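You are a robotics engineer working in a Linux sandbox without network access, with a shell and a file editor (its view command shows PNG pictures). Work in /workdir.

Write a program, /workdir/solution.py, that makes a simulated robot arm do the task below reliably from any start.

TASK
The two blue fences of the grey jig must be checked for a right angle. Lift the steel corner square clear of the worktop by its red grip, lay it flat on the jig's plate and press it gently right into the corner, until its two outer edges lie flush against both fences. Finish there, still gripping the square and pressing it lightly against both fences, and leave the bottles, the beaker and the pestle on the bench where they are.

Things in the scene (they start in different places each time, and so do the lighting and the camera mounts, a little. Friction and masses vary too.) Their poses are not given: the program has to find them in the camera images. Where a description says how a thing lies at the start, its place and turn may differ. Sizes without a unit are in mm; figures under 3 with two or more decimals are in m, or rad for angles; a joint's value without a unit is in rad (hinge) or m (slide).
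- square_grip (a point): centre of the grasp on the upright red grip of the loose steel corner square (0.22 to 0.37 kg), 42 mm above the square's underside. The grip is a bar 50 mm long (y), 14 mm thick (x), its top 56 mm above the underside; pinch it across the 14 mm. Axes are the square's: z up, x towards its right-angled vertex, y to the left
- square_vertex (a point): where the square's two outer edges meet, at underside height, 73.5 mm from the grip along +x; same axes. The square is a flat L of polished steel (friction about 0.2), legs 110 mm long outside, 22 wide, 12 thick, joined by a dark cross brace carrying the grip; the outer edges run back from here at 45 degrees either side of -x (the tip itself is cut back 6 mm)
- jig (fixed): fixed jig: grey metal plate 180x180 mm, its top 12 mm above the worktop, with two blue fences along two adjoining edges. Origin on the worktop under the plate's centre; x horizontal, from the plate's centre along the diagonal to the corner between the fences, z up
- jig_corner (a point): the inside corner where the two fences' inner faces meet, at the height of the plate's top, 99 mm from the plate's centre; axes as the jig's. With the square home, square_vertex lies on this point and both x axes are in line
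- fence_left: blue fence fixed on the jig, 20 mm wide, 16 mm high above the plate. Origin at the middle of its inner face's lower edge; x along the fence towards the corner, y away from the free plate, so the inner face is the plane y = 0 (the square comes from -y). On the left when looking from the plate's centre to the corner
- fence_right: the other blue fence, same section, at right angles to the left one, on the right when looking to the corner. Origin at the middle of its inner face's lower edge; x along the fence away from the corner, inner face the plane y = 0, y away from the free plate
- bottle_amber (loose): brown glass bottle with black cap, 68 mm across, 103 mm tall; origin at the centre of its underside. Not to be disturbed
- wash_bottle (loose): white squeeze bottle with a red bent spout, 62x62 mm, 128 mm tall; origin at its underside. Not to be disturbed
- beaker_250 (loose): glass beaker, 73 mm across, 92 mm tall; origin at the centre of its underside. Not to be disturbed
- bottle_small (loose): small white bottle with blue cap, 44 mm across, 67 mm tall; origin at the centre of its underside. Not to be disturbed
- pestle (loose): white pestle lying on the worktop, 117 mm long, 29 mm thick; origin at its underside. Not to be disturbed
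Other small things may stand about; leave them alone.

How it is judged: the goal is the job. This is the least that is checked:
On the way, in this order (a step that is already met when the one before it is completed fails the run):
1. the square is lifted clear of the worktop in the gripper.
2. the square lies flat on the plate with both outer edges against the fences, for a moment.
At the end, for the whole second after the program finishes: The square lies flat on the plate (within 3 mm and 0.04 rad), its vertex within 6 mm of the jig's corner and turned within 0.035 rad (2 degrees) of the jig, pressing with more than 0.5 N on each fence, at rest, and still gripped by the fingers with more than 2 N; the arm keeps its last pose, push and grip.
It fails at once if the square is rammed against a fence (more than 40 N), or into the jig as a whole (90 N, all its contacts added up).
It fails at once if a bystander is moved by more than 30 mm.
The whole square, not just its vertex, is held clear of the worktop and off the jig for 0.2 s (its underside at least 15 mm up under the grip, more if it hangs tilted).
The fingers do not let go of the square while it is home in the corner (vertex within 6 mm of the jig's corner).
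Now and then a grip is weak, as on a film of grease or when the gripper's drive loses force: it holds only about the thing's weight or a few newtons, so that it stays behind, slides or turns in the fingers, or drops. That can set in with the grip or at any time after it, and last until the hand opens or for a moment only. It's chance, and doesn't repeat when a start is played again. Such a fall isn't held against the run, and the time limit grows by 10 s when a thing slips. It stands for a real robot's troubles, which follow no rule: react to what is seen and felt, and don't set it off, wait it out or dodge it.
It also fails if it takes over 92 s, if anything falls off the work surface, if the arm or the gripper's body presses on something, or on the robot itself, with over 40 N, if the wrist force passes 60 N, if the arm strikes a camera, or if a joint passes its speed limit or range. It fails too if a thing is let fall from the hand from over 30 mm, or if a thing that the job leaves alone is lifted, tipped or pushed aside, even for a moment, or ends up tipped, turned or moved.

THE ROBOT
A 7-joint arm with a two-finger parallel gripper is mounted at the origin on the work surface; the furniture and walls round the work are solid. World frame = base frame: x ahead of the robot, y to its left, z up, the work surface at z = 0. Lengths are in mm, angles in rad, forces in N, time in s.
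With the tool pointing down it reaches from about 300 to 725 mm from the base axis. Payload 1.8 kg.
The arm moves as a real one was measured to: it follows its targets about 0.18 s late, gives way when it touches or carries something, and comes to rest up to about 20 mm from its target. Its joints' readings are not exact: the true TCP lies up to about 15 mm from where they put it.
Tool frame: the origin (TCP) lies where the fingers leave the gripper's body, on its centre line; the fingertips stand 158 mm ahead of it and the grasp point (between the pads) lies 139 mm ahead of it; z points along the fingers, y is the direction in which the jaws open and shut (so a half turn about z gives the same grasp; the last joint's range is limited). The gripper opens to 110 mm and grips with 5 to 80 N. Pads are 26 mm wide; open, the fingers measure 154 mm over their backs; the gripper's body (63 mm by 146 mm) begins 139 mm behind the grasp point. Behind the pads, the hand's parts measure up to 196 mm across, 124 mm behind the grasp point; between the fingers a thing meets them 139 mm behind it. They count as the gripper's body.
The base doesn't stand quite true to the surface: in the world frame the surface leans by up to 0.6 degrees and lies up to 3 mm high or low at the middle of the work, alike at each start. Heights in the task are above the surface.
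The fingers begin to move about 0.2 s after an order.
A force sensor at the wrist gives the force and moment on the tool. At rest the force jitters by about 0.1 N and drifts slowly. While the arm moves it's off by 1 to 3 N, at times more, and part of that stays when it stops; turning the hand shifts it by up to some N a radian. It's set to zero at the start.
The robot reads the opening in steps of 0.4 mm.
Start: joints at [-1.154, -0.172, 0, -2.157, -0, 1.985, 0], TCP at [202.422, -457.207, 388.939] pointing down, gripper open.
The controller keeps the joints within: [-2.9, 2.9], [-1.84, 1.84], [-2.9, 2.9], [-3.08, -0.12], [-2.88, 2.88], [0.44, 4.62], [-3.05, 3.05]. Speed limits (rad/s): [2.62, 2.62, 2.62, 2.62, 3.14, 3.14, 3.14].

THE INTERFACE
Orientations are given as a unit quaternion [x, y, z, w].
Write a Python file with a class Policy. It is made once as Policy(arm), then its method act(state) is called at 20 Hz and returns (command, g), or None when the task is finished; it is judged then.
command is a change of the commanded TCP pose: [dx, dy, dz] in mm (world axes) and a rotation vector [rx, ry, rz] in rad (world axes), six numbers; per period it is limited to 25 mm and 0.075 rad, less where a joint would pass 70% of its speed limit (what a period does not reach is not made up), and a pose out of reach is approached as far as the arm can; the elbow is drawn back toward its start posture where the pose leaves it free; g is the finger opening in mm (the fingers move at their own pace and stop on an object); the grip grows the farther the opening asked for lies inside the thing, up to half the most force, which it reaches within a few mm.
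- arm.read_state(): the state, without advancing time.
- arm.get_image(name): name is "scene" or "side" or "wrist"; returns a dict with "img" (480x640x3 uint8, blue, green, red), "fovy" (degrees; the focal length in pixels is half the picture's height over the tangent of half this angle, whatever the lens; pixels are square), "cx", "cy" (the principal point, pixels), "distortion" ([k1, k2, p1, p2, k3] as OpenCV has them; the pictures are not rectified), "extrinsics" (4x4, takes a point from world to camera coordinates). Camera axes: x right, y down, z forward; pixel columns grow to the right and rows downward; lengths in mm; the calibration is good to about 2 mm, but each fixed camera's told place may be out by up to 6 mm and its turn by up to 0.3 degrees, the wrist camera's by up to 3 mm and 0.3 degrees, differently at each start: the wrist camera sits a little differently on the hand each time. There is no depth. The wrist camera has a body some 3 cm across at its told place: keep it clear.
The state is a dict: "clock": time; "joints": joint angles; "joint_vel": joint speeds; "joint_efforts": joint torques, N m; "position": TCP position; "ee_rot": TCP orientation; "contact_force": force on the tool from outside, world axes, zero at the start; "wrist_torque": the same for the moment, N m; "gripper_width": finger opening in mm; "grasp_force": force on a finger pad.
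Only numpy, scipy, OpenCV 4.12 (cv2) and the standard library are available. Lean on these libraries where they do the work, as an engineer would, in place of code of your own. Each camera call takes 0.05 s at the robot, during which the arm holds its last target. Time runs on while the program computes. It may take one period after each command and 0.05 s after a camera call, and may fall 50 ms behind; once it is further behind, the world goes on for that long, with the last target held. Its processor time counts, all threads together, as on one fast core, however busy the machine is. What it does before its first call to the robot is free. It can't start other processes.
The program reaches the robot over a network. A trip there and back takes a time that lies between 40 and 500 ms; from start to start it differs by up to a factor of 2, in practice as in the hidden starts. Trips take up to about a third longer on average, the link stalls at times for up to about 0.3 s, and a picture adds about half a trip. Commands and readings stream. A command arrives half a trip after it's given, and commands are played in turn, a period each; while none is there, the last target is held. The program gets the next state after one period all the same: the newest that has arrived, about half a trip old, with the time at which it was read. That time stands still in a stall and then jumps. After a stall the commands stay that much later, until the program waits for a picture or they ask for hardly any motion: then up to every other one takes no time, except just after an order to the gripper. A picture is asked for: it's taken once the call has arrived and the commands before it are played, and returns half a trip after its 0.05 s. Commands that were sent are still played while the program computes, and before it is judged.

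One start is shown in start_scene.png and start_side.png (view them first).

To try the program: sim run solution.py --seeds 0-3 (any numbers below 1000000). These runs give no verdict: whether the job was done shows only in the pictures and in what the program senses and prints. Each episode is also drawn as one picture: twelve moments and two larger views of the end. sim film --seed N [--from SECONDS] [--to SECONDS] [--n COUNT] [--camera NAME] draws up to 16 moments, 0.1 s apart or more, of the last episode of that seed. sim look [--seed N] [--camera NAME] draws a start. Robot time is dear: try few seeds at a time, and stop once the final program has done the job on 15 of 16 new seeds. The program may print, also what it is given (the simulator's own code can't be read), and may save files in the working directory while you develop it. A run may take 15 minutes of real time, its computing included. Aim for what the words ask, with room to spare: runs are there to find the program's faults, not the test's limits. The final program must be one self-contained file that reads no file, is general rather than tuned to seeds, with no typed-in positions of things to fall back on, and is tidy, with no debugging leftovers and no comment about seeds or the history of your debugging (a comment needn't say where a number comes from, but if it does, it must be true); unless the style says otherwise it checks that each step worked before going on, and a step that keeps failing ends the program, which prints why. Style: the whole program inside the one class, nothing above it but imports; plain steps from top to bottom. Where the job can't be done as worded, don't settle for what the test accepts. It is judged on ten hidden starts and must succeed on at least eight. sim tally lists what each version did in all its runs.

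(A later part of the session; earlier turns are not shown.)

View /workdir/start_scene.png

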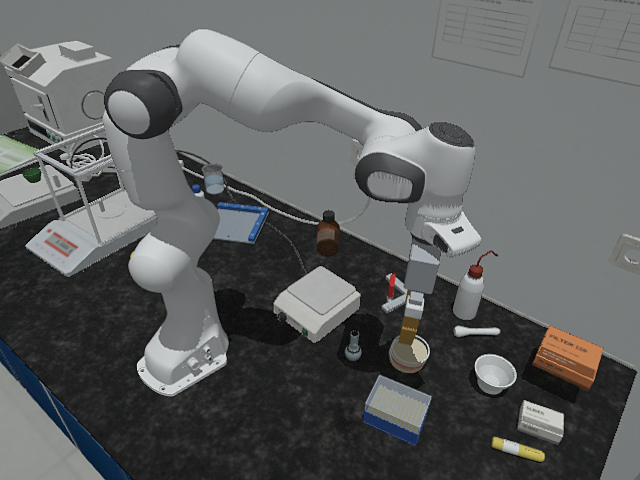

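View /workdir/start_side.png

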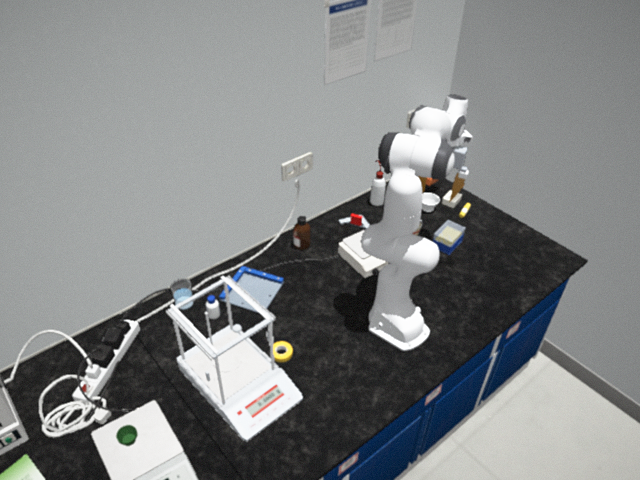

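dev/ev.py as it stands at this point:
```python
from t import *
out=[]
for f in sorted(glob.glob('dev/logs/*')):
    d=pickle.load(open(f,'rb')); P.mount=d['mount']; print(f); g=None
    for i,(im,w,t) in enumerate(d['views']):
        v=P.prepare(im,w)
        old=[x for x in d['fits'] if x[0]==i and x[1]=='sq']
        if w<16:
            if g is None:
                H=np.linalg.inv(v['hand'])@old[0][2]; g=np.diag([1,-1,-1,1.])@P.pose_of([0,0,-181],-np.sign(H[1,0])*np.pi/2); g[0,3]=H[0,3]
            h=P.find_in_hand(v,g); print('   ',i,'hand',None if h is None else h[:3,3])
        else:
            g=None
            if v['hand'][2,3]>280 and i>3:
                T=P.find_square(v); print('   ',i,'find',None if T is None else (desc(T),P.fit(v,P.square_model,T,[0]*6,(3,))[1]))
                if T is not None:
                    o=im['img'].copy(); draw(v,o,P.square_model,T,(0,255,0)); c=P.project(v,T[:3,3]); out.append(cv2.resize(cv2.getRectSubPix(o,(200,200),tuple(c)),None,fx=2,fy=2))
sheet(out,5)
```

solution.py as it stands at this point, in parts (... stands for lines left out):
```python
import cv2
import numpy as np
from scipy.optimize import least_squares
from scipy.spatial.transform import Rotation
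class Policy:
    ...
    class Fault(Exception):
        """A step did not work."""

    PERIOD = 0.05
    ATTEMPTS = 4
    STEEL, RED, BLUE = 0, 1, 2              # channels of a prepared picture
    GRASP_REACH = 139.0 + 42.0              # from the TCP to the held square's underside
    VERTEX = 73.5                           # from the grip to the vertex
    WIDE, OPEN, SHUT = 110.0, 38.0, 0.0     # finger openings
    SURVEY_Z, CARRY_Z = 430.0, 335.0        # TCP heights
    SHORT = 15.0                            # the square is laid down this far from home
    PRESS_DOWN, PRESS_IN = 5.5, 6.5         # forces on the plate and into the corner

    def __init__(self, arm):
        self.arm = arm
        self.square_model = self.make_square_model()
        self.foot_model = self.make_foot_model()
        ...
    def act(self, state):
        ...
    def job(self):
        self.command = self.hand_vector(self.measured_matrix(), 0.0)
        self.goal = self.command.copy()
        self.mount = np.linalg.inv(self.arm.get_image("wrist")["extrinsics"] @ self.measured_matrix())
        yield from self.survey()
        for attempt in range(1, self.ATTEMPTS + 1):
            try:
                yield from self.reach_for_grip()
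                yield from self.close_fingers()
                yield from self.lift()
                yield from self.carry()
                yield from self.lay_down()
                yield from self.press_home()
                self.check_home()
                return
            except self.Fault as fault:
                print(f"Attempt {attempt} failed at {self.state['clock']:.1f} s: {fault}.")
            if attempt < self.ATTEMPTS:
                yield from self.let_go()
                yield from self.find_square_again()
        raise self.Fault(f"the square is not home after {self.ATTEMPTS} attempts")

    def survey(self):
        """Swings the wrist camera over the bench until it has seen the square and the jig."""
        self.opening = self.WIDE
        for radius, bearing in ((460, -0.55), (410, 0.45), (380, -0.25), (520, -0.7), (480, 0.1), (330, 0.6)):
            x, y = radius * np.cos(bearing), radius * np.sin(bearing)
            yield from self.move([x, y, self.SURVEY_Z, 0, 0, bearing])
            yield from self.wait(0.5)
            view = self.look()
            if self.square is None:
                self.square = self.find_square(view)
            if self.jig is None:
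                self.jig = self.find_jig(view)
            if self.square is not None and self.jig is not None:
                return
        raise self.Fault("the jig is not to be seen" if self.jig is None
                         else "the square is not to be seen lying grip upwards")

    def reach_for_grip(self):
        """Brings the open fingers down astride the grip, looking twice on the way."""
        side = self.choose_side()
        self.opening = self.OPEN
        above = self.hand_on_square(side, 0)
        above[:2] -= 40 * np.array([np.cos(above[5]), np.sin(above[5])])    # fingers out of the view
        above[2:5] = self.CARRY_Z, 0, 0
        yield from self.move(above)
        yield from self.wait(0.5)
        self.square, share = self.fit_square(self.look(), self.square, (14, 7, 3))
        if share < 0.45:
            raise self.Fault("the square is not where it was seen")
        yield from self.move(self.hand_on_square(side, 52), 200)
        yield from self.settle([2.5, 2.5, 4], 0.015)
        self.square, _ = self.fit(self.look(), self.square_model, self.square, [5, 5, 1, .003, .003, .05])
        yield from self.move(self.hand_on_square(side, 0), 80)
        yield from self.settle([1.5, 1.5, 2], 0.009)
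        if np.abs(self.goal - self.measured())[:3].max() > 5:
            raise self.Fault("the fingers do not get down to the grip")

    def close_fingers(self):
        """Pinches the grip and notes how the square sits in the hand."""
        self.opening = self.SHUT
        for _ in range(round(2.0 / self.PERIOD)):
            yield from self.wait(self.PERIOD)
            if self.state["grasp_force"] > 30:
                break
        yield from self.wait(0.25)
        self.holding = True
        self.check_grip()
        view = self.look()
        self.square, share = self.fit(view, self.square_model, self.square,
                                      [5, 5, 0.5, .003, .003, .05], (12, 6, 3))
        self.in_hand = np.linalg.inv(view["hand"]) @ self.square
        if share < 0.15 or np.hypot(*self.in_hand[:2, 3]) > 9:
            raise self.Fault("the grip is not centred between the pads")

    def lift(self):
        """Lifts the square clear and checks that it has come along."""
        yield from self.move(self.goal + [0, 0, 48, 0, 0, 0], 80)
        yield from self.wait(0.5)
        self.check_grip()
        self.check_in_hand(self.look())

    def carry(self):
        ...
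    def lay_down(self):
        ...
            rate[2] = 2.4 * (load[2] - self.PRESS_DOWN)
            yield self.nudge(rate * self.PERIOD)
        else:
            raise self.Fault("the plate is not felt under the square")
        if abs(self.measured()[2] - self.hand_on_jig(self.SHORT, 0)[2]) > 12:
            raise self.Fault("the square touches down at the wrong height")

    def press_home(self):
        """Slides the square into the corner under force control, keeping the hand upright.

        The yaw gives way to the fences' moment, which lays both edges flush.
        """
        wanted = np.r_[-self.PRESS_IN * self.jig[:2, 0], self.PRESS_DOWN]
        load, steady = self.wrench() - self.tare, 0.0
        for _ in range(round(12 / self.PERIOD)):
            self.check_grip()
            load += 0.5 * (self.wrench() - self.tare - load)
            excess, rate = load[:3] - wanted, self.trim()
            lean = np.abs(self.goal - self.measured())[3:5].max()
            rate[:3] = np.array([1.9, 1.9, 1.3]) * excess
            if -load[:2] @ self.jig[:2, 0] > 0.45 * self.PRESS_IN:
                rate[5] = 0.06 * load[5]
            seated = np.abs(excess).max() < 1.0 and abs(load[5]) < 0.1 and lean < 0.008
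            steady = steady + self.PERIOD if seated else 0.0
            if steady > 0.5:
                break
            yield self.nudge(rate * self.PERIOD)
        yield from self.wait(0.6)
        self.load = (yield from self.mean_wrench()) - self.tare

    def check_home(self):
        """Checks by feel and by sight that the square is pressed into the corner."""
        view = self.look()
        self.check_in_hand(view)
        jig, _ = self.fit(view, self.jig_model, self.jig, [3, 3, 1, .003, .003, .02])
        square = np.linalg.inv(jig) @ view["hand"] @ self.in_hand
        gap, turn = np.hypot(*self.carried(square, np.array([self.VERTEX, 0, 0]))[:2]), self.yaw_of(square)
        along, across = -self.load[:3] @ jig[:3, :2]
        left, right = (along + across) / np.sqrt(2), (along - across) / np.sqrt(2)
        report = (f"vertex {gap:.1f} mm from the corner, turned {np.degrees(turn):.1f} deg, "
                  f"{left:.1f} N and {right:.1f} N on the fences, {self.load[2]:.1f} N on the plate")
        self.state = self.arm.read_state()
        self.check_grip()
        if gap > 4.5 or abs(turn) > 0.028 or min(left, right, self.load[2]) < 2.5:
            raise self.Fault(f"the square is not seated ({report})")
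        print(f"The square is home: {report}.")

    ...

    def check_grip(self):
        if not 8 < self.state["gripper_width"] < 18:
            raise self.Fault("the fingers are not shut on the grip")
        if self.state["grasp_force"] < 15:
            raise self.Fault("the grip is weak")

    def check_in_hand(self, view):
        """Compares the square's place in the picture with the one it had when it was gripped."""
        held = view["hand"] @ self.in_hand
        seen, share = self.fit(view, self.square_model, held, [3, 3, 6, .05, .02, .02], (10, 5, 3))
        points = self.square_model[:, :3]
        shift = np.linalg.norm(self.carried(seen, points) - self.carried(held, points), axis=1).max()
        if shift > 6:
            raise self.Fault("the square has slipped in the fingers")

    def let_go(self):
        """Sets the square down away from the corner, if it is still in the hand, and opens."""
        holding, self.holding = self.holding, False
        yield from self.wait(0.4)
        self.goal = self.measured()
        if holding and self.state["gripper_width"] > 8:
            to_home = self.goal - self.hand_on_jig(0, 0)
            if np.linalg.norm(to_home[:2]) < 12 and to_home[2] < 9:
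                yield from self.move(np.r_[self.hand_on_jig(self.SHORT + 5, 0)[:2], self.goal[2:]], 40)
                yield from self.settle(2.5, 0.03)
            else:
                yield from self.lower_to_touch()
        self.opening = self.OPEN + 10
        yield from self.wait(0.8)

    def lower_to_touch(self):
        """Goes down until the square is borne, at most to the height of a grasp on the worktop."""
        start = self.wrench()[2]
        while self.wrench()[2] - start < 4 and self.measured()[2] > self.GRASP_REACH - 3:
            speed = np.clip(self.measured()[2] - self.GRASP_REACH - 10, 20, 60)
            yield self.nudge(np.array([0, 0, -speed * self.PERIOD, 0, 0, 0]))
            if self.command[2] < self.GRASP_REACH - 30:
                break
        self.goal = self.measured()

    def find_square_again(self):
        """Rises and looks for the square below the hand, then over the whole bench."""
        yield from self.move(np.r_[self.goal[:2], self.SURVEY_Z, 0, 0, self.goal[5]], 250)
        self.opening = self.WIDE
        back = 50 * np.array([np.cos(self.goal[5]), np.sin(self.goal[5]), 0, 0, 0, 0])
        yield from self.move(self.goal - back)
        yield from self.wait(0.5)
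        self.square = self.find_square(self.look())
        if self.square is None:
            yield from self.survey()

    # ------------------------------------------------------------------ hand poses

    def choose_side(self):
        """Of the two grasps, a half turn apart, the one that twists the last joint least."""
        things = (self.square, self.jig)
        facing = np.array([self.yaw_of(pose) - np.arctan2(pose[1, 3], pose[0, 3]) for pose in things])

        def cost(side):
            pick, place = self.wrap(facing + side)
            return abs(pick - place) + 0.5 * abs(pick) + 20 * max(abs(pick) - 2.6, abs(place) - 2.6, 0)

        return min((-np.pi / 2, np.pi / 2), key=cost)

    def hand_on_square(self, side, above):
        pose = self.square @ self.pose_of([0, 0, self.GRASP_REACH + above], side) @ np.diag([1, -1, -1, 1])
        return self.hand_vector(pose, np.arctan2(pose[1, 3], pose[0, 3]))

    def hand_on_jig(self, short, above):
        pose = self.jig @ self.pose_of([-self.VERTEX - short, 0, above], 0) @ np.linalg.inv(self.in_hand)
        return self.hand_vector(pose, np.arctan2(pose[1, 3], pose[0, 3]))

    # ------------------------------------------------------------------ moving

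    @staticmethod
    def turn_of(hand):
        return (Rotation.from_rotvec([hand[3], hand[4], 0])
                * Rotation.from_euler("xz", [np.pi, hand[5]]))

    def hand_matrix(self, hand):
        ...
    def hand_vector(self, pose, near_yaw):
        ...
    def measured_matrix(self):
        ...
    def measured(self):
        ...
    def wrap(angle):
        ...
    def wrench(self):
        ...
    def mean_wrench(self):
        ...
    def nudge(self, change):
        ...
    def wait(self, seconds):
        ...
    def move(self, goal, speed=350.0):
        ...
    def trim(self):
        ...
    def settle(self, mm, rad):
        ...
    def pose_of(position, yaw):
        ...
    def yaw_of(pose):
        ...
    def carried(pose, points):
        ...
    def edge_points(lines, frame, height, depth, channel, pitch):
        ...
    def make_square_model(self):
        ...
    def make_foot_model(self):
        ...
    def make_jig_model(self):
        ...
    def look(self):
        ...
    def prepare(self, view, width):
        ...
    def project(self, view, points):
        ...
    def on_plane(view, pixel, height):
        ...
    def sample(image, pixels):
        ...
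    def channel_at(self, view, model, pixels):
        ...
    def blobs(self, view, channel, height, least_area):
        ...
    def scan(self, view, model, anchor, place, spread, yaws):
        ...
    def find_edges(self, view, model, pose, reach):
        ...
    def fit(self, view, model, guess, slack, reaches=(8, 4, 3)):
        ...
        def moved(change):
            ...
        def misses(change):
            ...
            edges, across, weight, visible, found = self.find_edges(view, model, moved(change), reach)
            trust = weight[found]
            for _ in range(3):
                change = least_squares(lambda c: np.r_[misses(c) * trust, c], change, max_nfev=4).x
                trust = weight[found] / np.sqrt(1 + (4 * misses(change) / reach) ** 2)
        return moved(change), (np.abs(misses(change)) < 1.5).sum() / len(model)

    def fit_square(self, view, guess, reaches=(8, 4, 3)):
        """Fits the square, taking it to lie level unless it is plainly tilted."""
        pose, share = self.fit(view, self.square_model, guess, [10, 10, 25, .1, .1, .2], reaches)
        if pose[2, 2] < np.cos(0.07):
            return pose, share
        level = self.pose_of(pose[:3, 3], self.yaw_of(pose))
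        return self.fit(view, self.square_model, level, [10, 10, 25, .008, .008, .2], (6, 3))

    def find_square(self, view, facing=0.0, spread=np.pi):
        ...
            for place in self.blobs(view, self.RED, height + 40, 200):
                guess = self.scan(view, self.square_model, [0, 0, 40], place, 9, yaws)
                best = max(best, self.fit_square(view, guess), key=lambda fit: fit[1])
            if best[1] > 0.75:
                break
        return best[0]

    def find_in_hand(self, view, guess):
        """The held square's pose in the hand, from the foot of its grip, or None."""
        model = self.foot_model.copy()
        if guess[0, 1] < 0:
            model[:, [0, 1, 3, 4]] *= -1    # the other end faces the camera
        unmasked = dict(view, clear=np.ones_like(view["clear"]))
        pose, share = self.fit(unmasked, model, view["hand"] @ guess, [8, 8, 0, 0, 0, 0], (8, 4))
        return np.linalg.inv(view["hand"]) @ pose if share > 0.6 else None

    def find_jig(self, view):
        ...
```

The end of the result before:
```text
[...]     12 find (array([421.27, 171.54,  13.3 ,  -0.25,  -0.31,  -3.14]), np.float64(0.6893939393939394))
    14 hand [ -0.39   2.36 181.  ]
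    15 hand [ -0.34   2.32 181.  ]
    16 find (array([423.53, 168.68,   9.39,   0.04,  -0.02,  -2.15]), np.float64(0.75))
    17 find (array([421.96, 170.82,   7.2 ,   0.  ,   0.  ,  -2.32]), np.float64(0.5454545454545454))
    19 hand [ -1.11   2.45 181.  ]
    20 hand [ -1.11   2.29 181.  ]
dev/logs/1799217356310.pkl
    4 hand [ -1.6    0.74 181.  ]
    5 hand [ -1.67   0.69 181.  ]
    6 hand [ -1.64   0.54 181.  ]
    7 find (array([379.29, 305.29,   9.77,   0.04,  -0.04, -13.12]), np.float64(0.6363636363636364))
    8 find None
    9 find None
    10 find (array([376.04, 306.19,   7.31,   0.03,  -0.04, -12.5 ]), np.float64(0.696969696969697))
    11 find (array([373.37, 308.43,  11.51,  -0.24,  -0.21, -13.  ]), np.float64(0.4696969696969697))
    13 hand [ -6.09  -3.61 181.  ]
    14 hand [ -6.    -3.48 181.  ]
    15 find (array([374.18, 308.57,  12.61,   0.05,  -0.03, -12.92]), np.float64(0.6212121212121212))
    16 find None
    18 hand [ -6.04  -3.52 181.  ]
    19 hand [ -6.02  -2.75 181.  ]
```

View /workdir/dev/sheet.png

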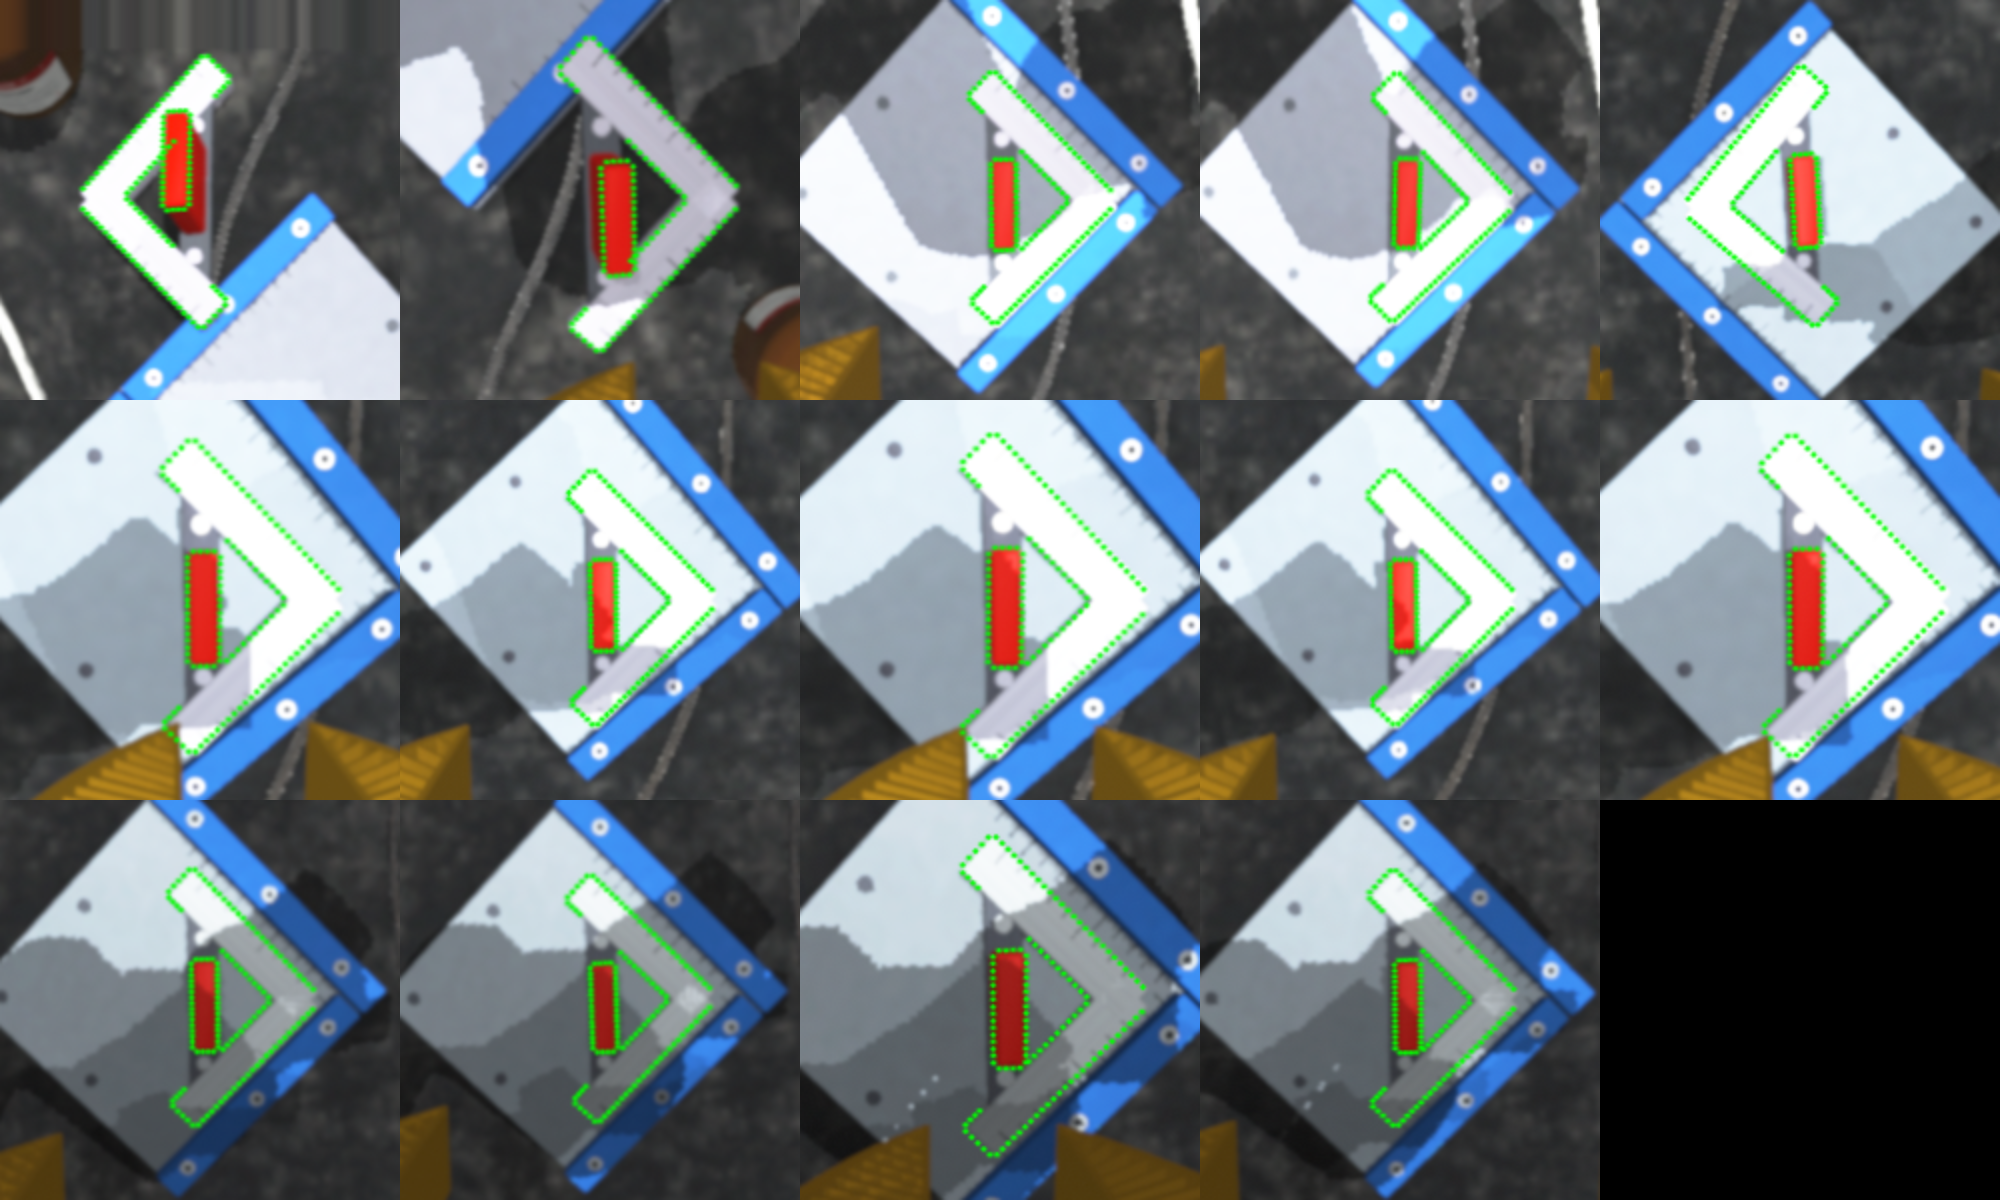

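```bash
cd /workdir; cat > dev/edit.py <<'E'
s=open('/workdir/solution.py').read()
def rep(a,b):
    global s
    assert s.count(a)==1,a
    s=s.replace(a,b)
def between(a,b,new):
    global s
    i=s.index(a); j=s.index(b,i); s=s[:i]+new+s[j:]
rep("""    SHORT = 15.0 ""","""    STATIONS = ((460, -0.55), (410, 0.45), (380, -0.25), (500, -0.7), (450, 0.0), (330, 0.5))
    SHORT = 15.0 """)
rep("    STATIONS = (","    # Radius and bearing of the places from which the bench is surveyed.\n    STATIONS = (")
rep("        yield from self.survey()\n        for attempt","        yield from self.survey(self.STATIONS)\n        for attempt")
rep("def survey(self):","def survey(self, stations):")
rep("in ((460, -0.55), (410, 0.45), (380, -0.25), (520, -0.7), (480, 0.1), (330, 0.6)):","in stations:")
rep("""                print(f"Attempt {attempt} failed at {self.state['clock']:.1f} s: {fault}.")
            if attempt < self.ATTEMPTS:
                yield from self.let_go()
                yield from self.find_square_again()
""","""                print(f"Attempt {attempt} failed at {self.state['clock']:.1f} s: {fault}.")
            if attempt < self.ATTEMPTS:
                last_seen = self.state["position"]
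                yield from self.let_go()
                yield from self.find_square_again(last_seen)
""")
between("    def reach_for_grip","    def lift(",'''    def reach_for_grip(self):
        """Brings the open fingers down astride the grip, looking twice on the way."""
        self.side = self.choose_side()
        self.opening = self.OPEN
        x, y, _, _, _, yaw = self.hand_on_square(0)
        yield from self.move([x, y, self.CARRY_Z, 0, 0, yaw])
        yield from self.wait(0.5)
        self.square, share = self.fit_square(self.look(), self.square, (14, 7, 3))
        if share < 0.3:
            raise self.Fault("the square is not where it was seen")
        yield from self.move(self.hand_on_square(55), 200)
        yield from self.settle([2.5, 2.5, 5], 0.015)
        self.square, _ = self.fit(self.look(), self.square_model, self.square, [5, 5, 1, .003, .003, .05])
        yield from self.move(self.hand_on_square(0), 80)
        yield from self.settle([1.5, 1.5, 2], 0.009)
        if np.abs(self.goal - self.measured())[:3].max() > 6:
            raise self.Fault("the fingers do not get down to the grip")

    def close_fingers(self):
        """Pinches the grip and notes how the square sits in the hand."""
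        self.opening = self.SHUT
        for _ in range(round(2.0 / self.PERIOD)):
            yield from self.wait(self.PERIOD)
            if self.state["grasp_force"] > 30:
                break
        yield from self.wait(0.25)
        self.check_grip()
        view = self.look()
        # The pads centre and align the square; its depth and its turn about the jaws' axis remain.
        before = np.linalg.inv(view["hand"]) @ self.square
        guess = np.linalg.inv(self.grasp_on_square(0))
        guess[:3, :3] = Rotation.from_euler("y", -before[0, 2]).as_matrix() @ guess[:3, :3]
        guess[[0, 2], 3] = before[[0, 2], 3]
        self.in_hand = self.find_in_hand(view, guess)
        if self.in_hand is None or np.hypot(*self.in_hand[:2, 3]) > 10:
            raise self.Fault("the grip is not centred between the pads")
        self.holding = True

''')
between("    def press_home","    def check_home",'''    def press_home(self):
        """Slides the square into the corner under force control.

        The hand gives way to a moment about the vertical, which lays both edges flush, and to
        one that shows a single leg to bear on the plate. Otherwise it is held upright.
        """
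        ahead = np.r_[self.jig[:2, 0], 0]
        wanted = -self.PRESS_IN * ahead + [0, 0, self.PRESS_DOWN]
        load, steady = self.wrench() - self.tare, 0.0
        for _ in range(round(14 / self.PERIOD)):
            self.check_grip()
            load += 0.5 * (self.wrench() - self.tare - load)
            excess = load[:3] - wanted
            roll = (load[3:] - np.cross([0, 0, -self.SENSOR_HEIGHT], load[:3])) @ ahead
            rate = self.trim()
            if abs(roll) > 0.27:
                self.goal[3:] -= ahead * ((self.goal - self.measured())[3:] @ ahead)
                rate[3:] = self.trim()[3:] + 0.06 * roll * ahead
            if -load[:3] @ ahead > 0.45 * self.PRESS_IN:
                rate[5] = 0.06 * load[5]
            rate[:3] = [1.9, 1.9, 1.3] * excess
            lean = np.abs(self.goal - self.measured())[3:5].max()
            seated = np.abs(excess).max() < 1.0 and abs(load[5]) < 0.1 and abs(roll) < 0.27 and lean < 0.008
            steady = steady + self.PERIOD if seated else 0.0
            if steady > 0.5:
                break
            yield self.nudge(rate * self.PERIOD)
        yield from self.wait(0.6)
        self.load = (yield from self.mean_wrench()) - self.tare

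''')
rep("""    VERTEX = 73.5 ""","""    SENSOR_HEIGHT = 0.29                    # m, lever of a force on the square about the wrist sensor
    VERTEX = 73.5 """)
between("    def check_in_hand","    # ------------------------------------------------------------------ hand poses",'''    def check_in_hand(self, view):
        """Compares the grip's place in the picture with the one it had when it was pinched."""
        seen = self.find_in_hand(view, self.in_hand)
        if seen is None or abs(seen[0, 3] - self.in_hand[0, 3]) > 1.5:
            raise self.Fault("the square has slipped in the fingers")

    def let_go(self):
        """Sets the square down away from the corner, if it is still in the hand, and opens."""
        holding, self.holding = self.holding, False
        yield from self.wait(0.4)
        if holding and self.state["gripper_width"] > 8:
            from_home = self.measured() - self.hand_on_jig(0, 0)
            if np.linalg.norm(from_home[:2]) < 11 and from_home[2] < 12:
                yield from self.draw_back()
            else:
                yield from self.lower_to_touch()
        self.opening = self.OPEN + 10
        yield from self.wait(0.7)
        self.goal = self.command.copy()

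    def draw_back(self):
        """Slides the square back out of the corner."""
        self.goal = self.measured()
        self.goal[:2] = self.hand_on_jig(self.SHORT + 5, 0)[:2]
        yield from self.settle([3, 3, 5], 0.05)
        if np.linalg.norm((self.measured() - self.hand_on_jig(0, 0))[:2]) < 11:
            raise self.Fault("the square cannot be drawn back out of the corner")

    def lower_to_touch(self):
        """Goes down until the square is borne, at most to the height of a grasp on the worktop."""
        start = self.wrench()[2]
        for _ in range(round(6 / self.PERIOD)):
            height = self.measured()[2] - self.GRASP_REACH
            if self.wrench()[2] - start > 3.5 or height < 0:
                return
            yield self.nudge(np.array([0, 0, -np.clip(height - 10, 20, 60) * self.PERIOD, 0, 0, 0]))

    def find_square_again(self, last_seen):
        """Rises and looks for the square below the hand, then where it was lost, then everywhere."""
        yield from self.move([*self.goal[:2], self.CARRY_Z, 0, 0, self.goal[5]], 200)
        yield from self.wait(0.5)
        self.square = self.find_square(self.look())
        if self.square is None:
            nearby = (np.clip(np.hypot(*last_seen[:2]) - 70, 330, 480), np.arctan2(last_seen[1], last_seen[0]))
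            yield from self.survey((nearby,) + self.STATIONS)

''')
between("    def choose_side","    def hand_on_jig",'''    def choose_side(self):
        """Of the two grasps, a half turn apart, the one that twists the last joint least."""
        bearings = np.array([np.arctan2(pose[1, 3], pose[0, 3]) for pose in (self.square, self.jig)])
        facing = np.array([self.yaw_of(self.square), self.yaw_of(self.jig)]) - bearings

        def cost(side):
            pick, place = self.wrap(facing + side)
            return (abs(pick - place) + 0.5 * abs(pick + bearings[0] - self.goal[5])
                    + 20 * max(abs(pick) - 2.6, abs(place) - 2.6, 0))

        return min((-np.pi / 2, np.pi / 2), key=cost)

    def grasp_on_square(self, above):
        """The hand's pose in the square's frame."""
        return self.pose_of([0, 0, self.GRASP_REACH + above], self.side) @ np.diag([1, -1, -1, 1])

    def hand_on_square(self, above):
        pose = self.square @ self.grasp_on_square(above)
        return self.hand_vector(pose, np.arctan2(pose[1, 3], pose[0, 3]))

''')
between("    def fit_square(self","    def find_in_hand",'''    def over_plate(self, point):
        """Whether the point is above the free part of the jig's plate."""
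        if self.jig is None:
            return False
        x, y, _ = self.carried(np.linalg.inv(self.jig), point)
        return abs(x + 113) + abs(y) < 95

    def fit_square(self, view, guess, reaches=(8, 4, 3)):
        """Fits the square, taking it to lie level unless it is plainly tilted."""
        pose, share = self.fit(view, self.square_model, guess, [10, 10, 25, .1, .1, .2], reaches)
        if pose[2, 2] < np.cos(0.07):
            return pose, share
        level = self.pose_of(pose[:3, 3], self.yaw_of(pose))
        if not self.over_plate(level[:3, 3]):
            return self.fit(view, self.square_model, level, [10, 10, 25, .008, .008, .2], (6, 3))
        level[2, 3] = self.jig[2, 3] + 2
        level[:3, :3] = self.jig[:3, :3] @ self.pose_of(0, self.yaw_of(pose) - self.yaw_of(self.jig))[:3, :3]
        grip = self.square_model[self.square_model[:, 7] == self.RED]
        return self.fit(view, grip, level, [10, 10, 1, 0, 0, .2], (8, 3))

    def find_square(self, view):
        """The square's pose, on the worktop or on top of something, or None."""
        best = (None, 0.48)
        for height in (0, 25, 55):
            for place in self.blobs(view, self.RED, height + 40, 200):
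                # It only gets onto the plate facing the corner, and its legs hardly show there.
                yaws = (self.yaw_of(self.jig) + np.arange(-1.5, 1.5, 0.1) if self.over_plate(place)
                        else np.arange(-np.pi, np.pi, 0.1))
                guess = self.scan(view, self.square_model, [0, 0, 40], place, 9, yaws)
                best = max(best, self.fit_square(view, guess), key=lambda fit: fit[1])
            if best[1] > 0.7:
                break
        return best[0]

''')
open('/workdir/solution.py','w').write(s)
s=open('/workdir/dev/ev.py').read().replace("P.mount=d['mount'];","P.mount=d['mount']; P.jig=d['jig'];").replace("print('   ',i,'hand',None if h is None else h[:3,3])","")
open('/workdir/dev/ev.py','w').write(s)
E
python3 dev/edit.py; python3 dev/ev.py
```

View /workdir/dev/sheet.png

```text
dev/logs/1799216918505.pkl
dev/logs/1799217162267.pkl
    4 find None
dev/logs/1799217173259.pkl
dev/logs/1799217174347.pkl
dev/logs/1799217175039.pkl
dev/logs/1799217275261.pkl
    6 find (array([466.76,  43.84,  14.75,  10.82,   7.76,  -9.3 ]), np.float64(0.8257575757575758))
    7 find (array([468.18,  47.13,  12.13,  10.87,   8.44,  -8.83]), np.float64(0.7803030303030303))
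    12 find (array([445.57, 170.95,  11.13,  -0.19,  -0.41, -11.1 ]), np.float64(0.8409090909090909))
    13 find (array([443.36, 173.38,  11.14,  -0.19,  -0.41, -10.96]), np.float64(0.6590909090909091))
    15 find (array([445.37, 170.65,  11.3 ,  -0.19,  -0.41, -11.62]), np.float64(0.6212121212121212))
    16 find (array([443.58, 172.76,  11.18,  -0.19,  -0.41, -10.7 ]), np.float64(0.6287878787878788))
    17 find (array([443.23, 176.45,  11.41,  -0.19,  -0.41, -10.32]), np.float64(0.45454545454545453))
dev/logs/1799217315862.pkl
    6 find (array([419.21, 176.31,  21.74,   3.35,   4.14,  -1.74]), np.float64(0.6060606060606061))
    7 find (array([422.93, 173.64,  13.17,  -0.19,  -0.19,  -1.3 ]), np.float64(0.7348484848484849))
    11 find (array([423.04, 169.57,  13.51,  -0.19,  -0.19,  -2.02]), np.float64(0.803030303030303))
    12 find (array([421.06, 171.94,  13.4 ,  -0.19,  -0.19,  -2.14]), np.float64(0.6742424242424242))
    16 find (array([423.55, 168.81,  13.48,  -0.19,  -0.19,  -2.08]), np.float64(0.8181818181818182))
    17 find (array([421.7 , 171.16,  13.4 ,  -0.19,  -0.19,  -2.37]), np.float64(0.6818181818181818))
dev/logs/1799217356310.pkl
    7 find (array([379.49, 304.76,   8.6 ,  -0.35,  -0.21, -13.05]), np.float64(0.6893939393939394))
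    8 find (array([377.2 , 306.88,   8.57,  -0.35,  -0.21, -12.63]), np.float64(0.5075757575757576))
    9 find (array([376.98, 308.19,   8.72,  -0.35,  -0.21, -12.49]), np.float64(0.4015151515151515))
    10 find (array([376.18, 306.02,   8.62,  -0.35,  -0.21, -12.37]), np.float64(0.7045454545454546))
    11 find (array([373.58, 308.18,   8.6 ,  -0.35,  -0.21, -12.13]), np.float64(0.4393939393939394))
    15 find (array([374.61, 307.69,   8.66,  -0.35,  -0.21, -12.78]), np.float64(0.5757575757575758))
    16 find (array([372.37, 309.8 ,   8.68,  -0.35,  -0.21, -12.22]), np.float64(0.5))
```

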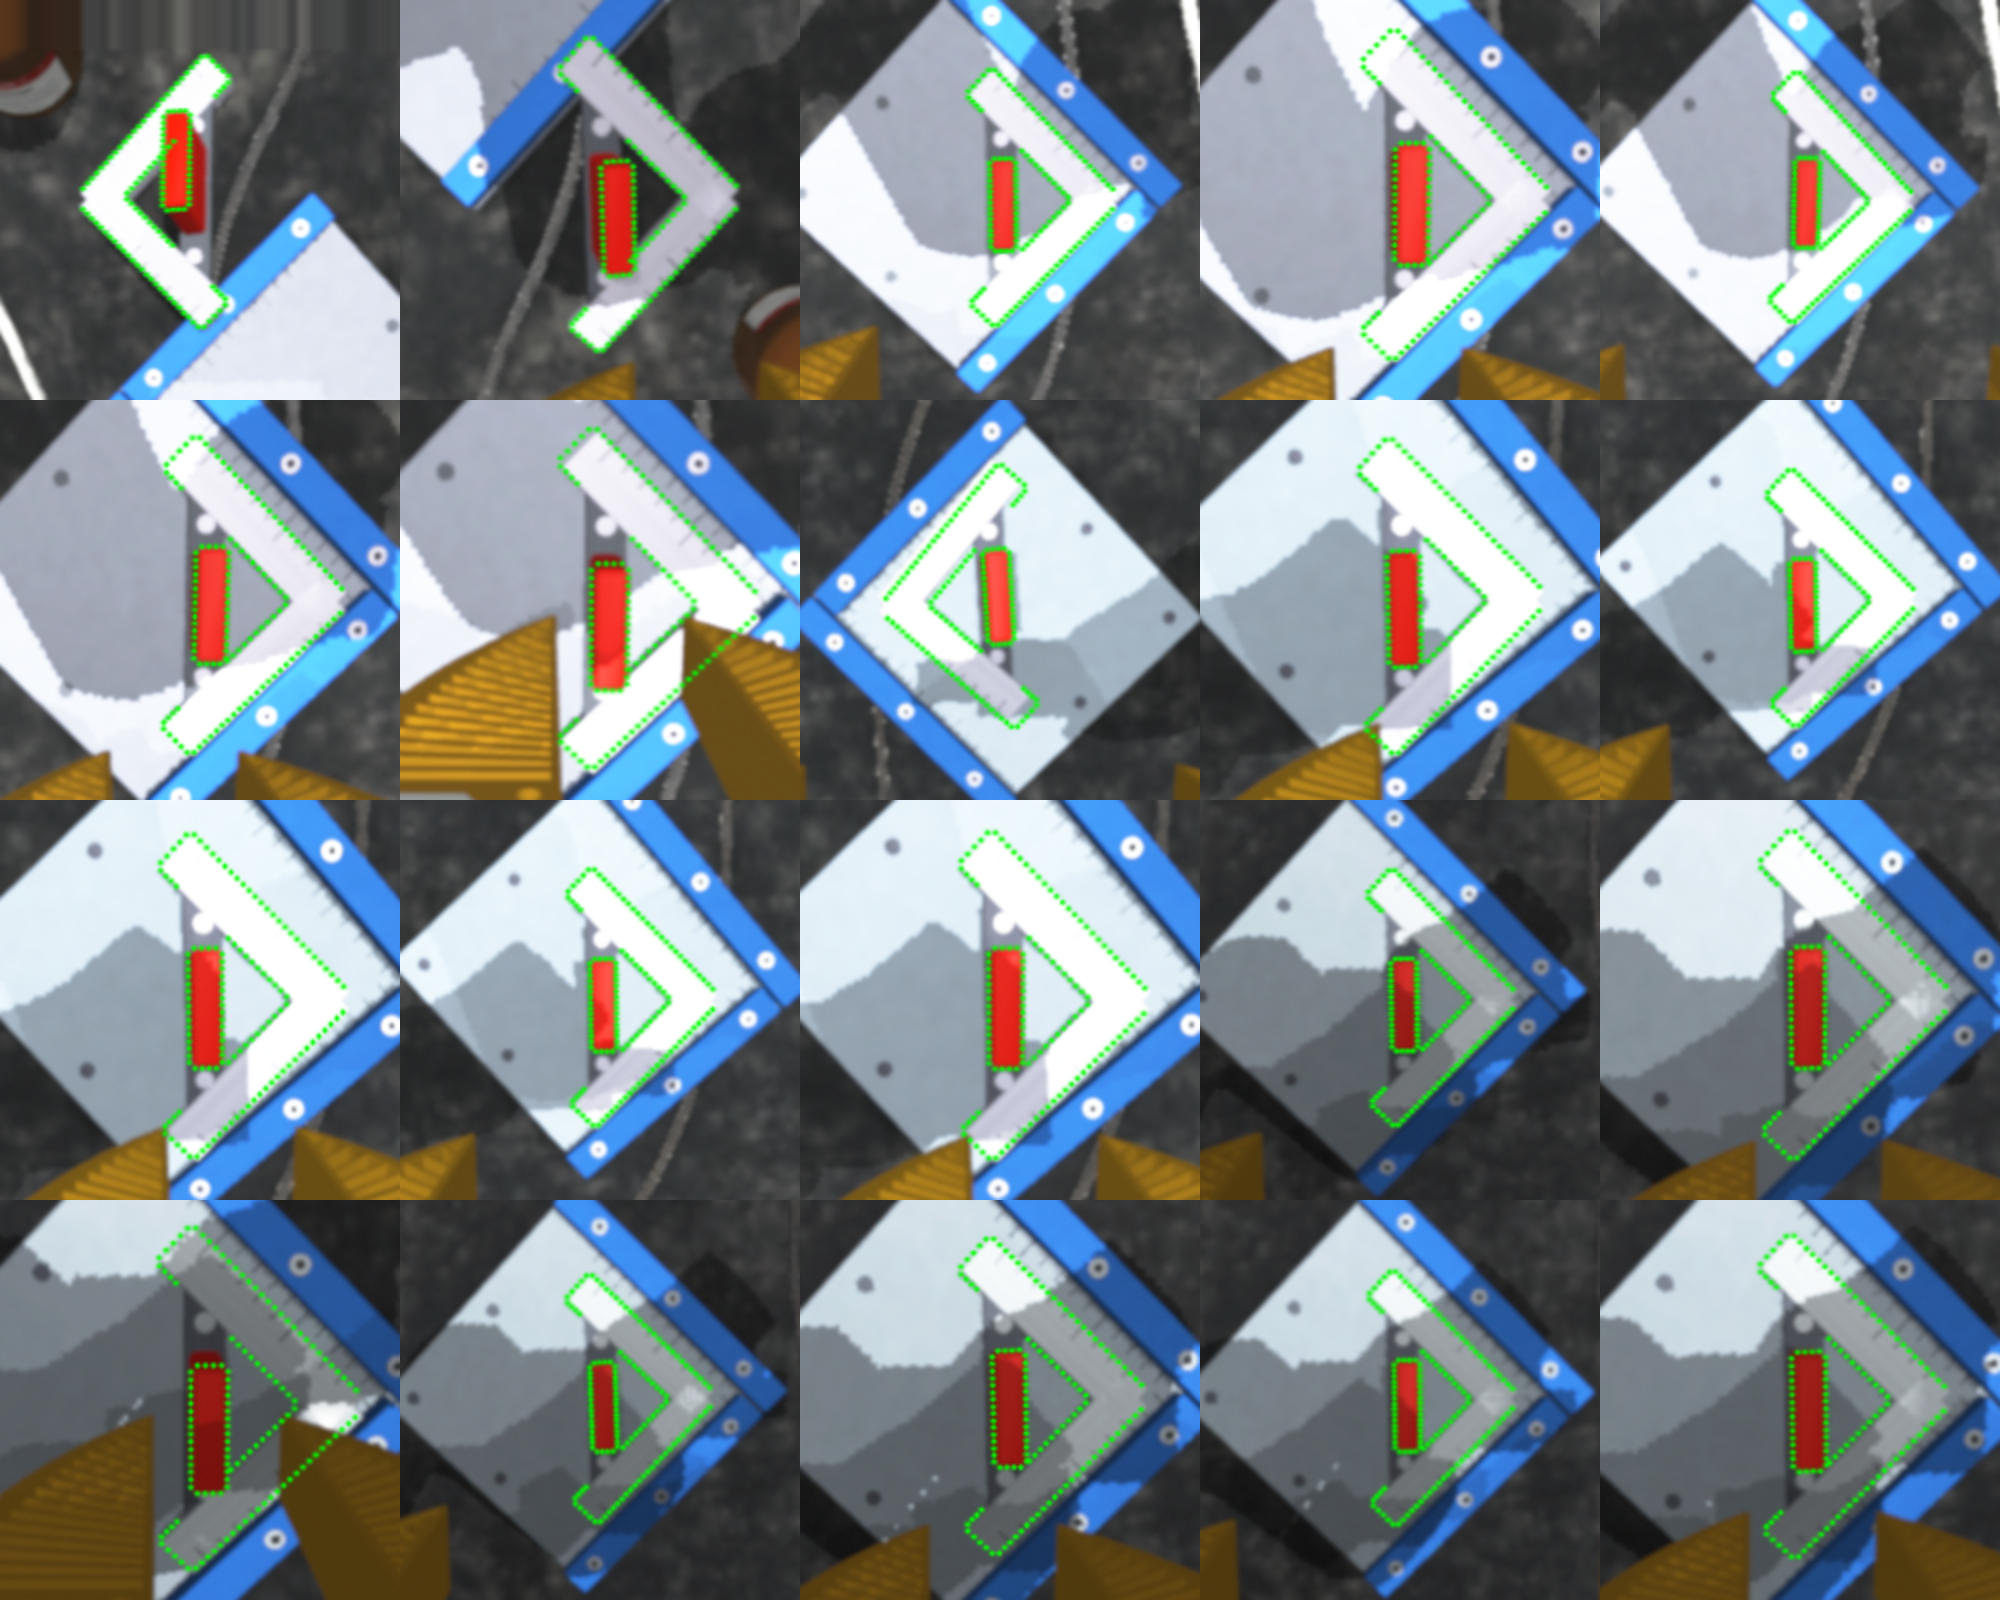

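```bash
cd /workdir; python3 - <<'E'
s=open('/workdir/solution.py').read()
a="""        if pose[2, 2] < np.cos(0.07):
            return pose, share
        level = self.pose_of(pose[:3, 3], self.yaw_of(pose))
        if not self.over_plate(level[:3, 3]):
"""
b="""        on_plate = self.over_plate(pose[:3, 3])
        if pose[2, 2] < np.cos(0.13 if on_plate else 0.07):
            return pose, share
        level = self.pose_of(pose[:3, 3], self.yaw_of(pose))
        if not on_plate:
"""
assert a in s
open('/workdir/solution.py','w').write(s.replace(a,b))
E
cat >> dev/inj.txt <<'E'
    def close_fingers(s):
        yield from Logged.close_fingers(s)
        if MODE == 'roll' and not s.fired:
            s.fired = 1
            foot = (s.in_hand @ [0, 0, 12, 1])[:3]
            T = np.eye(4); T[:3, :3] = Rotation.from_euler('y', 4, degrees=True).as_matrix(); T[:3, 3] = foot - T[:3, :3] @ foot
            s.in_hand = s.find_in_hand(s.look(), T @ s.in_hand)
    def job(s):
        yield from Logged.job(s)
        if MODE == 'roll':
            print('roll vs believed', np.degrees((s.measured() - s.hand_on_jig(0, 0))[3:] @ s.jig[:3, :3]))
            s.goal = s.measured(); s.goal[2] += 6; s.goal[:2] -= 5 * s.jig[:2, 0]
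            yield from s.settle(1, .01); yield from s.settle(1, .01); yield from s.wait(.5)
            t = yield from s.mean_wrench()
            for F in (4, 8):
                for _ in range(90):
                    r = s.trim(); r[:2] = 1.9 * ((s.wrench() - t)[:2] + F * s.jig[:2, 0]); yield s.nudge(r * .05)
                yield from s.wait(.5); w = (yield from s.mean_wrench()) - t
                print('lever', w[:3] @ s.jig[:3, :3], w[3:] @ s.jig[:3, :3])
E
for m in mid:5 jig:6 home:7 roll:8; do (cat solution.py dev/wrap.txt dev/inj.txt; echo "MODE='${m%:*}'") > dev/inj_${m%:*}.py; sim run dev/inj_${m%:*}.py --seeds ${m#*:}; done
```

```text
seed 5: ran (39.27 s, 0.13 s of it while the program computed)
  peaks (forces smoothed over 0.04 s; joint_speed as a share of its limit): {'wrist_N': 10.78, 'joint_speed': 0.3}
  printed:
      2.3 v0 sq [ 495.46 -406.34    5.26   -2.71    0.18  -38.16] 0.83 hand [166.19  81.15 423.46  -1.88  -0.33   5.83]
      2.3 v0 sq [ 494.65 -404.77    9.35   -0.62   -0.49  -37.73] 0.80 hand [164.73  80.3  419.33   0.25   0.22   5.39]
      2.3 v0 jig [517.72 143.47  12.11  -0.16   0.01 -10.22] 0.33 hand [-108.93 -395.18  407.71    0.37    0.89  -22.12]
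      5.2 v1 jig [528.08 159.4    9.51  -0.14  -0.44 -10.53] 1.00 hand [142.46  90.61 415.6   -0.88  -0.83  36.16]
      8.7 v2 sq [ 496.97 -401.63    1.84   -2.66    0.59  -37.84] 0.88 hand [  0.44   1.03 329.14  -0.71   2.58  89.56]
      8.7 v2 sq [ 496.94 -400.95    4.1    -0.57   -0.34  -37.74] 0.86 hand [  0.96   0.61 326.88  -0.14   0.37  89.47]
      10.9 v3 sq [ 498.12 -398.81    4.27   -0.65   -0.41  -37.48] 0.60 hand [  2.07  -4.1  235.79  -0.06   0.27  90.38]
      14.6 v4 sq [ 498.81 -397.43    4.26   -0.59   -0.34  -37.65] 0.86 hand [  1.24   2.05 179.06  -0.    -0.04  90.  ]
      16.4 v5 sq [ 505.38 -402.07   39.75   -1.23   -1.24  -37.61] 0.86 hand [  1.33   2.   179.06  -0.    -0.04  90.  ]
      22.5 v6 sq [440.99 175.75  50.49  -0.28  -0.1  -10.54] 0.90 hand [  1.22   1.99 179.06  -0.    -0.04  90.  ]
      22.5 v6 jig [524.84 167.48   8.7   -0.16  -0.71 -10.22] 0.65 hand [  8.65  85.83 221.02  -0.58  -0.26  89.69]
      load [-6.64 -0.11  5.15] [-0.17  2.19 -0.03] lean err [ 0.27 -0.25  0.29] dz 5.710698906802833
      37.6 v7 sq [452.71 182.06  13.51   0.07  -1.    -9.93] 0.90 hand [  1.23   1.97 179.06  -0.    -0.04  90.  ]
      37.6 v7 jig [524.42 168.66   8.77  -0.16  -0.81 -10.12] 0.54 hand [  0.37  74.83 185.03   0.15   0.22  90.19]
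    The square is home: vertex 1.1 mm from the corner, turned 0.2 deg, 4.7 N and 4.6 N on the fences, 5.1 N on the plate.
    /workdir/dev/logs/1799217681751.pkl
seed 5 drawn, picture: /workdir/pics/film_11_5.png
1 run
seed 6: ran (38.37 s, 0.13 s of it while the program computed)
  peaks (forces smoothed over 0.04 s; joint_speed as a share of its limit): {'wrist_N': 9.46, 'joint_speed': 0.56}
  printed:
      2.1 v0 sq [ 480.76 -276.64    7.41   -1.34   -0.57  123.24] 1.00 hand [  84.3   -19.04  419.43   -0.46   -0.23 -155.26]
      2.1 v0 sq [ 480.64 -276.31    6.     -0.57   -0.19  123.25] 1.00 hand [  84.    -19.27  420.82   -0.01    0.5  -155.27]
      5.1 v1 jig [519.87 172.41  11.69  -0.15  -0.2   -6.29] 1.00 hand [140.63  75.38 413.6   -0.8   -0.61  31.94]
      8.1 v2 sq [ 483.9  -274.93    4.22   -2.17    0.69  123.38] 0.92 hand [  7.74   9.07 327.95  -1.82   1.13 -90.54]
      8.1 v2 sq [ 483.77 -274.57    3.82   -0.71   -0.19  123.35] 0.78 hand [  7.83   8.71 328.35  -1.06  -0.4  -90.52]
      10.2 v3 sq [ 484.54 -272.17    3.28   -0.85   -0.25  123.51] 0.63 hand [  2.16  -2.38 234.61  -0.37  -0.24 -90.33]
      14.2 v4 sq [ 485.62 -272.36    3.29   -0.61   -0.09  123.5 ] 0.81 hand [ -0.64   2.39 178.6    0.     0.44 -90.  ]
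      16.1 v5 sq [ 492.03 -273.6    38.81   -0.89   -1.24  123.54] 0.81 hand [ -0.55   2.3  178.6    0.     0.44 -90.  ]
      21.9 v6 sq [431.94 181.8   53.38  -0.34  -0.17  -6.22] 0.90 hand [ -0.5    2.52 178.6    0.     0.44 -90.  ]
      21.9 v6 jig [515.76 180.69  10.94  -0.25  -0.39  -5.68] 0.61 hand [ -9.06 -80.78 221.23   0.21   0.56 -90.54]
      load [-6.85 -0.06  4.86] [-0.21  2.12 -0.04] lean err [ 0.18 -0.25 -0.15] dz 3.3510678524406217
      36.6 v7 sq [441.74 189.02  13.76  -0.1   -0.65  -5.84] 0.90 hand [ -0.3    2.38 178.6    0.     0.44 -90.  ]
      36.6 v7 jig [515.39 181.74  11.17  -0.32  -0.48  -5.62] 0.63 hand [ -0.58 -71.6  182.05  -0.15   0.2  -90.22]
    The square is home: vertex 0.5 mm from the corner, turned -0.2 deg, 4.9 N and 4.8 N on the fences, 4.9 N on the plate.
    /workdir/dev/logs/1799217709630.pkl
seed 6 drawn, picture: /workdir/pics/film_12_6.png
1 run
seed 7: ran (35.03 s, 0.08 s of it while the program computed)
  peaks (forces smoothed over 0.04 s; joint_speed as a share of its limit): {'wrist_N': 8.56, 'joint_speed': 0.23}
  printed:
      2.0 v0 sq [ 481.23 -270.      4.2    -1.29   -0.34 -160.25] 1.00 hand [ 81.4  -25.6  422.07  -0.38  -0.   128.11]
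      2.0 v0 sq [ 481.23 -269.76    5.19   -0.41   -0.11 -160.25] 1.00 hand [ 81.29 -25.79 421.07   0.25   0.65 128.12]
      4.9 v1 jig [458.71 288.29   6.51  -0.37  -0.15 -12.92] 1.00 hand [135.68 -55.59 420.11  -0.97  -0.47  38.54]
      7.8 v2 sq [ 483.61 -267.83    4.57    0.51   -0.01 -160.21] 0.80 hand [  3.91  -8.09 327.72   0.72   0.44  91.08]
      7.8 v2 sq [ 483.52 -267.88    4.22    0.15   -0.02 -160.16] 0.80 hand [  3.93  -7.99 328.06   0.6    0.1   91.03]
      9.9 v3 sq [ 484.42 -265.66    3.13    0.17   -0.03 -159.96] 0.61 hand [ -3.02  -3.13 234.59   0.52   0.    90.32]
      13.8 v4 sq [ 483.29 -264.01    3.13    0.19   -0.1  -160.03] 0.86 hand [ -1.44   0.64 178.18  -0.    -0.11  90.  ]
      15.6 v5 sq [ 489.42 -266.19   40.24   -0.27   -1.3  -160.11] 0.86 hand [ -1.35   0.54 178.18   0.    -0.11  90.  ]
      21.4 v6 sq [371.07 309.72  41.34   0.18   0.09 -13.21] 0.90 hand [ -1.53   0.43 178.18   0.    -0.11  90.  ]
      21.4 v6 jig [457.17 295.43   8.88  -0.38  -0.4  -12.7 ] 0.61 hand [  4.2   87.59 210.45  -0.61   0.32  89.49]
      load [-7.27 -0.85  5.72] [-0.48  2.13 -0.05] lean err [-0.22  0.28  0.2 ] dz 4.882162810485454
      33.4 v7 sq [385.52 312.11  13.13  -0.16  -0.17 -12.5 ] 0.90 hand [ -1.81   0.76 178.19  -0.    -0.11  90.  ]
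      33.4 v7 jig [456.74 295.97   9.2   -0.38  -0.51 -12.57] 0.58 hand [ -2.14  73.78 182.37  -0.39   0.04  90.08]
    The square is home: vertex 0.8 mm from the corner, turned 0.1 deg, 5.7 N and 4.5 N on the fences, 5.7 N on the plate.
    /workdir/dev/logs/1799217736276.pkl
seed 7 drawn, picture: /workdir/pics/film_13_7.png
1 run
seed 8: ran (14.27 s, 0.17 s of it while the program computed)
  peaks (forces smoothed over 0.04 s; joint_speed as a share of its limit): {'wrist_N': 1.93, 'joint_speed': 0.25}
  printed:
      2.0 v0 sq [ 432.34 -351.01    6.78   -2.      0.23  -82.16] 0.88 hand [ 83.31  68.28 420.4   -1.3    0.09  49.8 ]
      2.0 v0 sq [ 432.42 -350.01    9.05   -0.93    0.11  -82.11] 0.87 hand [ 82.88  67.4  418.11  -0.33   0.56  49.76]
    Stopped: the jig is not to be seen.
    /workdir/dev/logs/1799217753353.pkl
seed 8 drawn, picture: /workdir/pics/film_14_8.png
1 run
```

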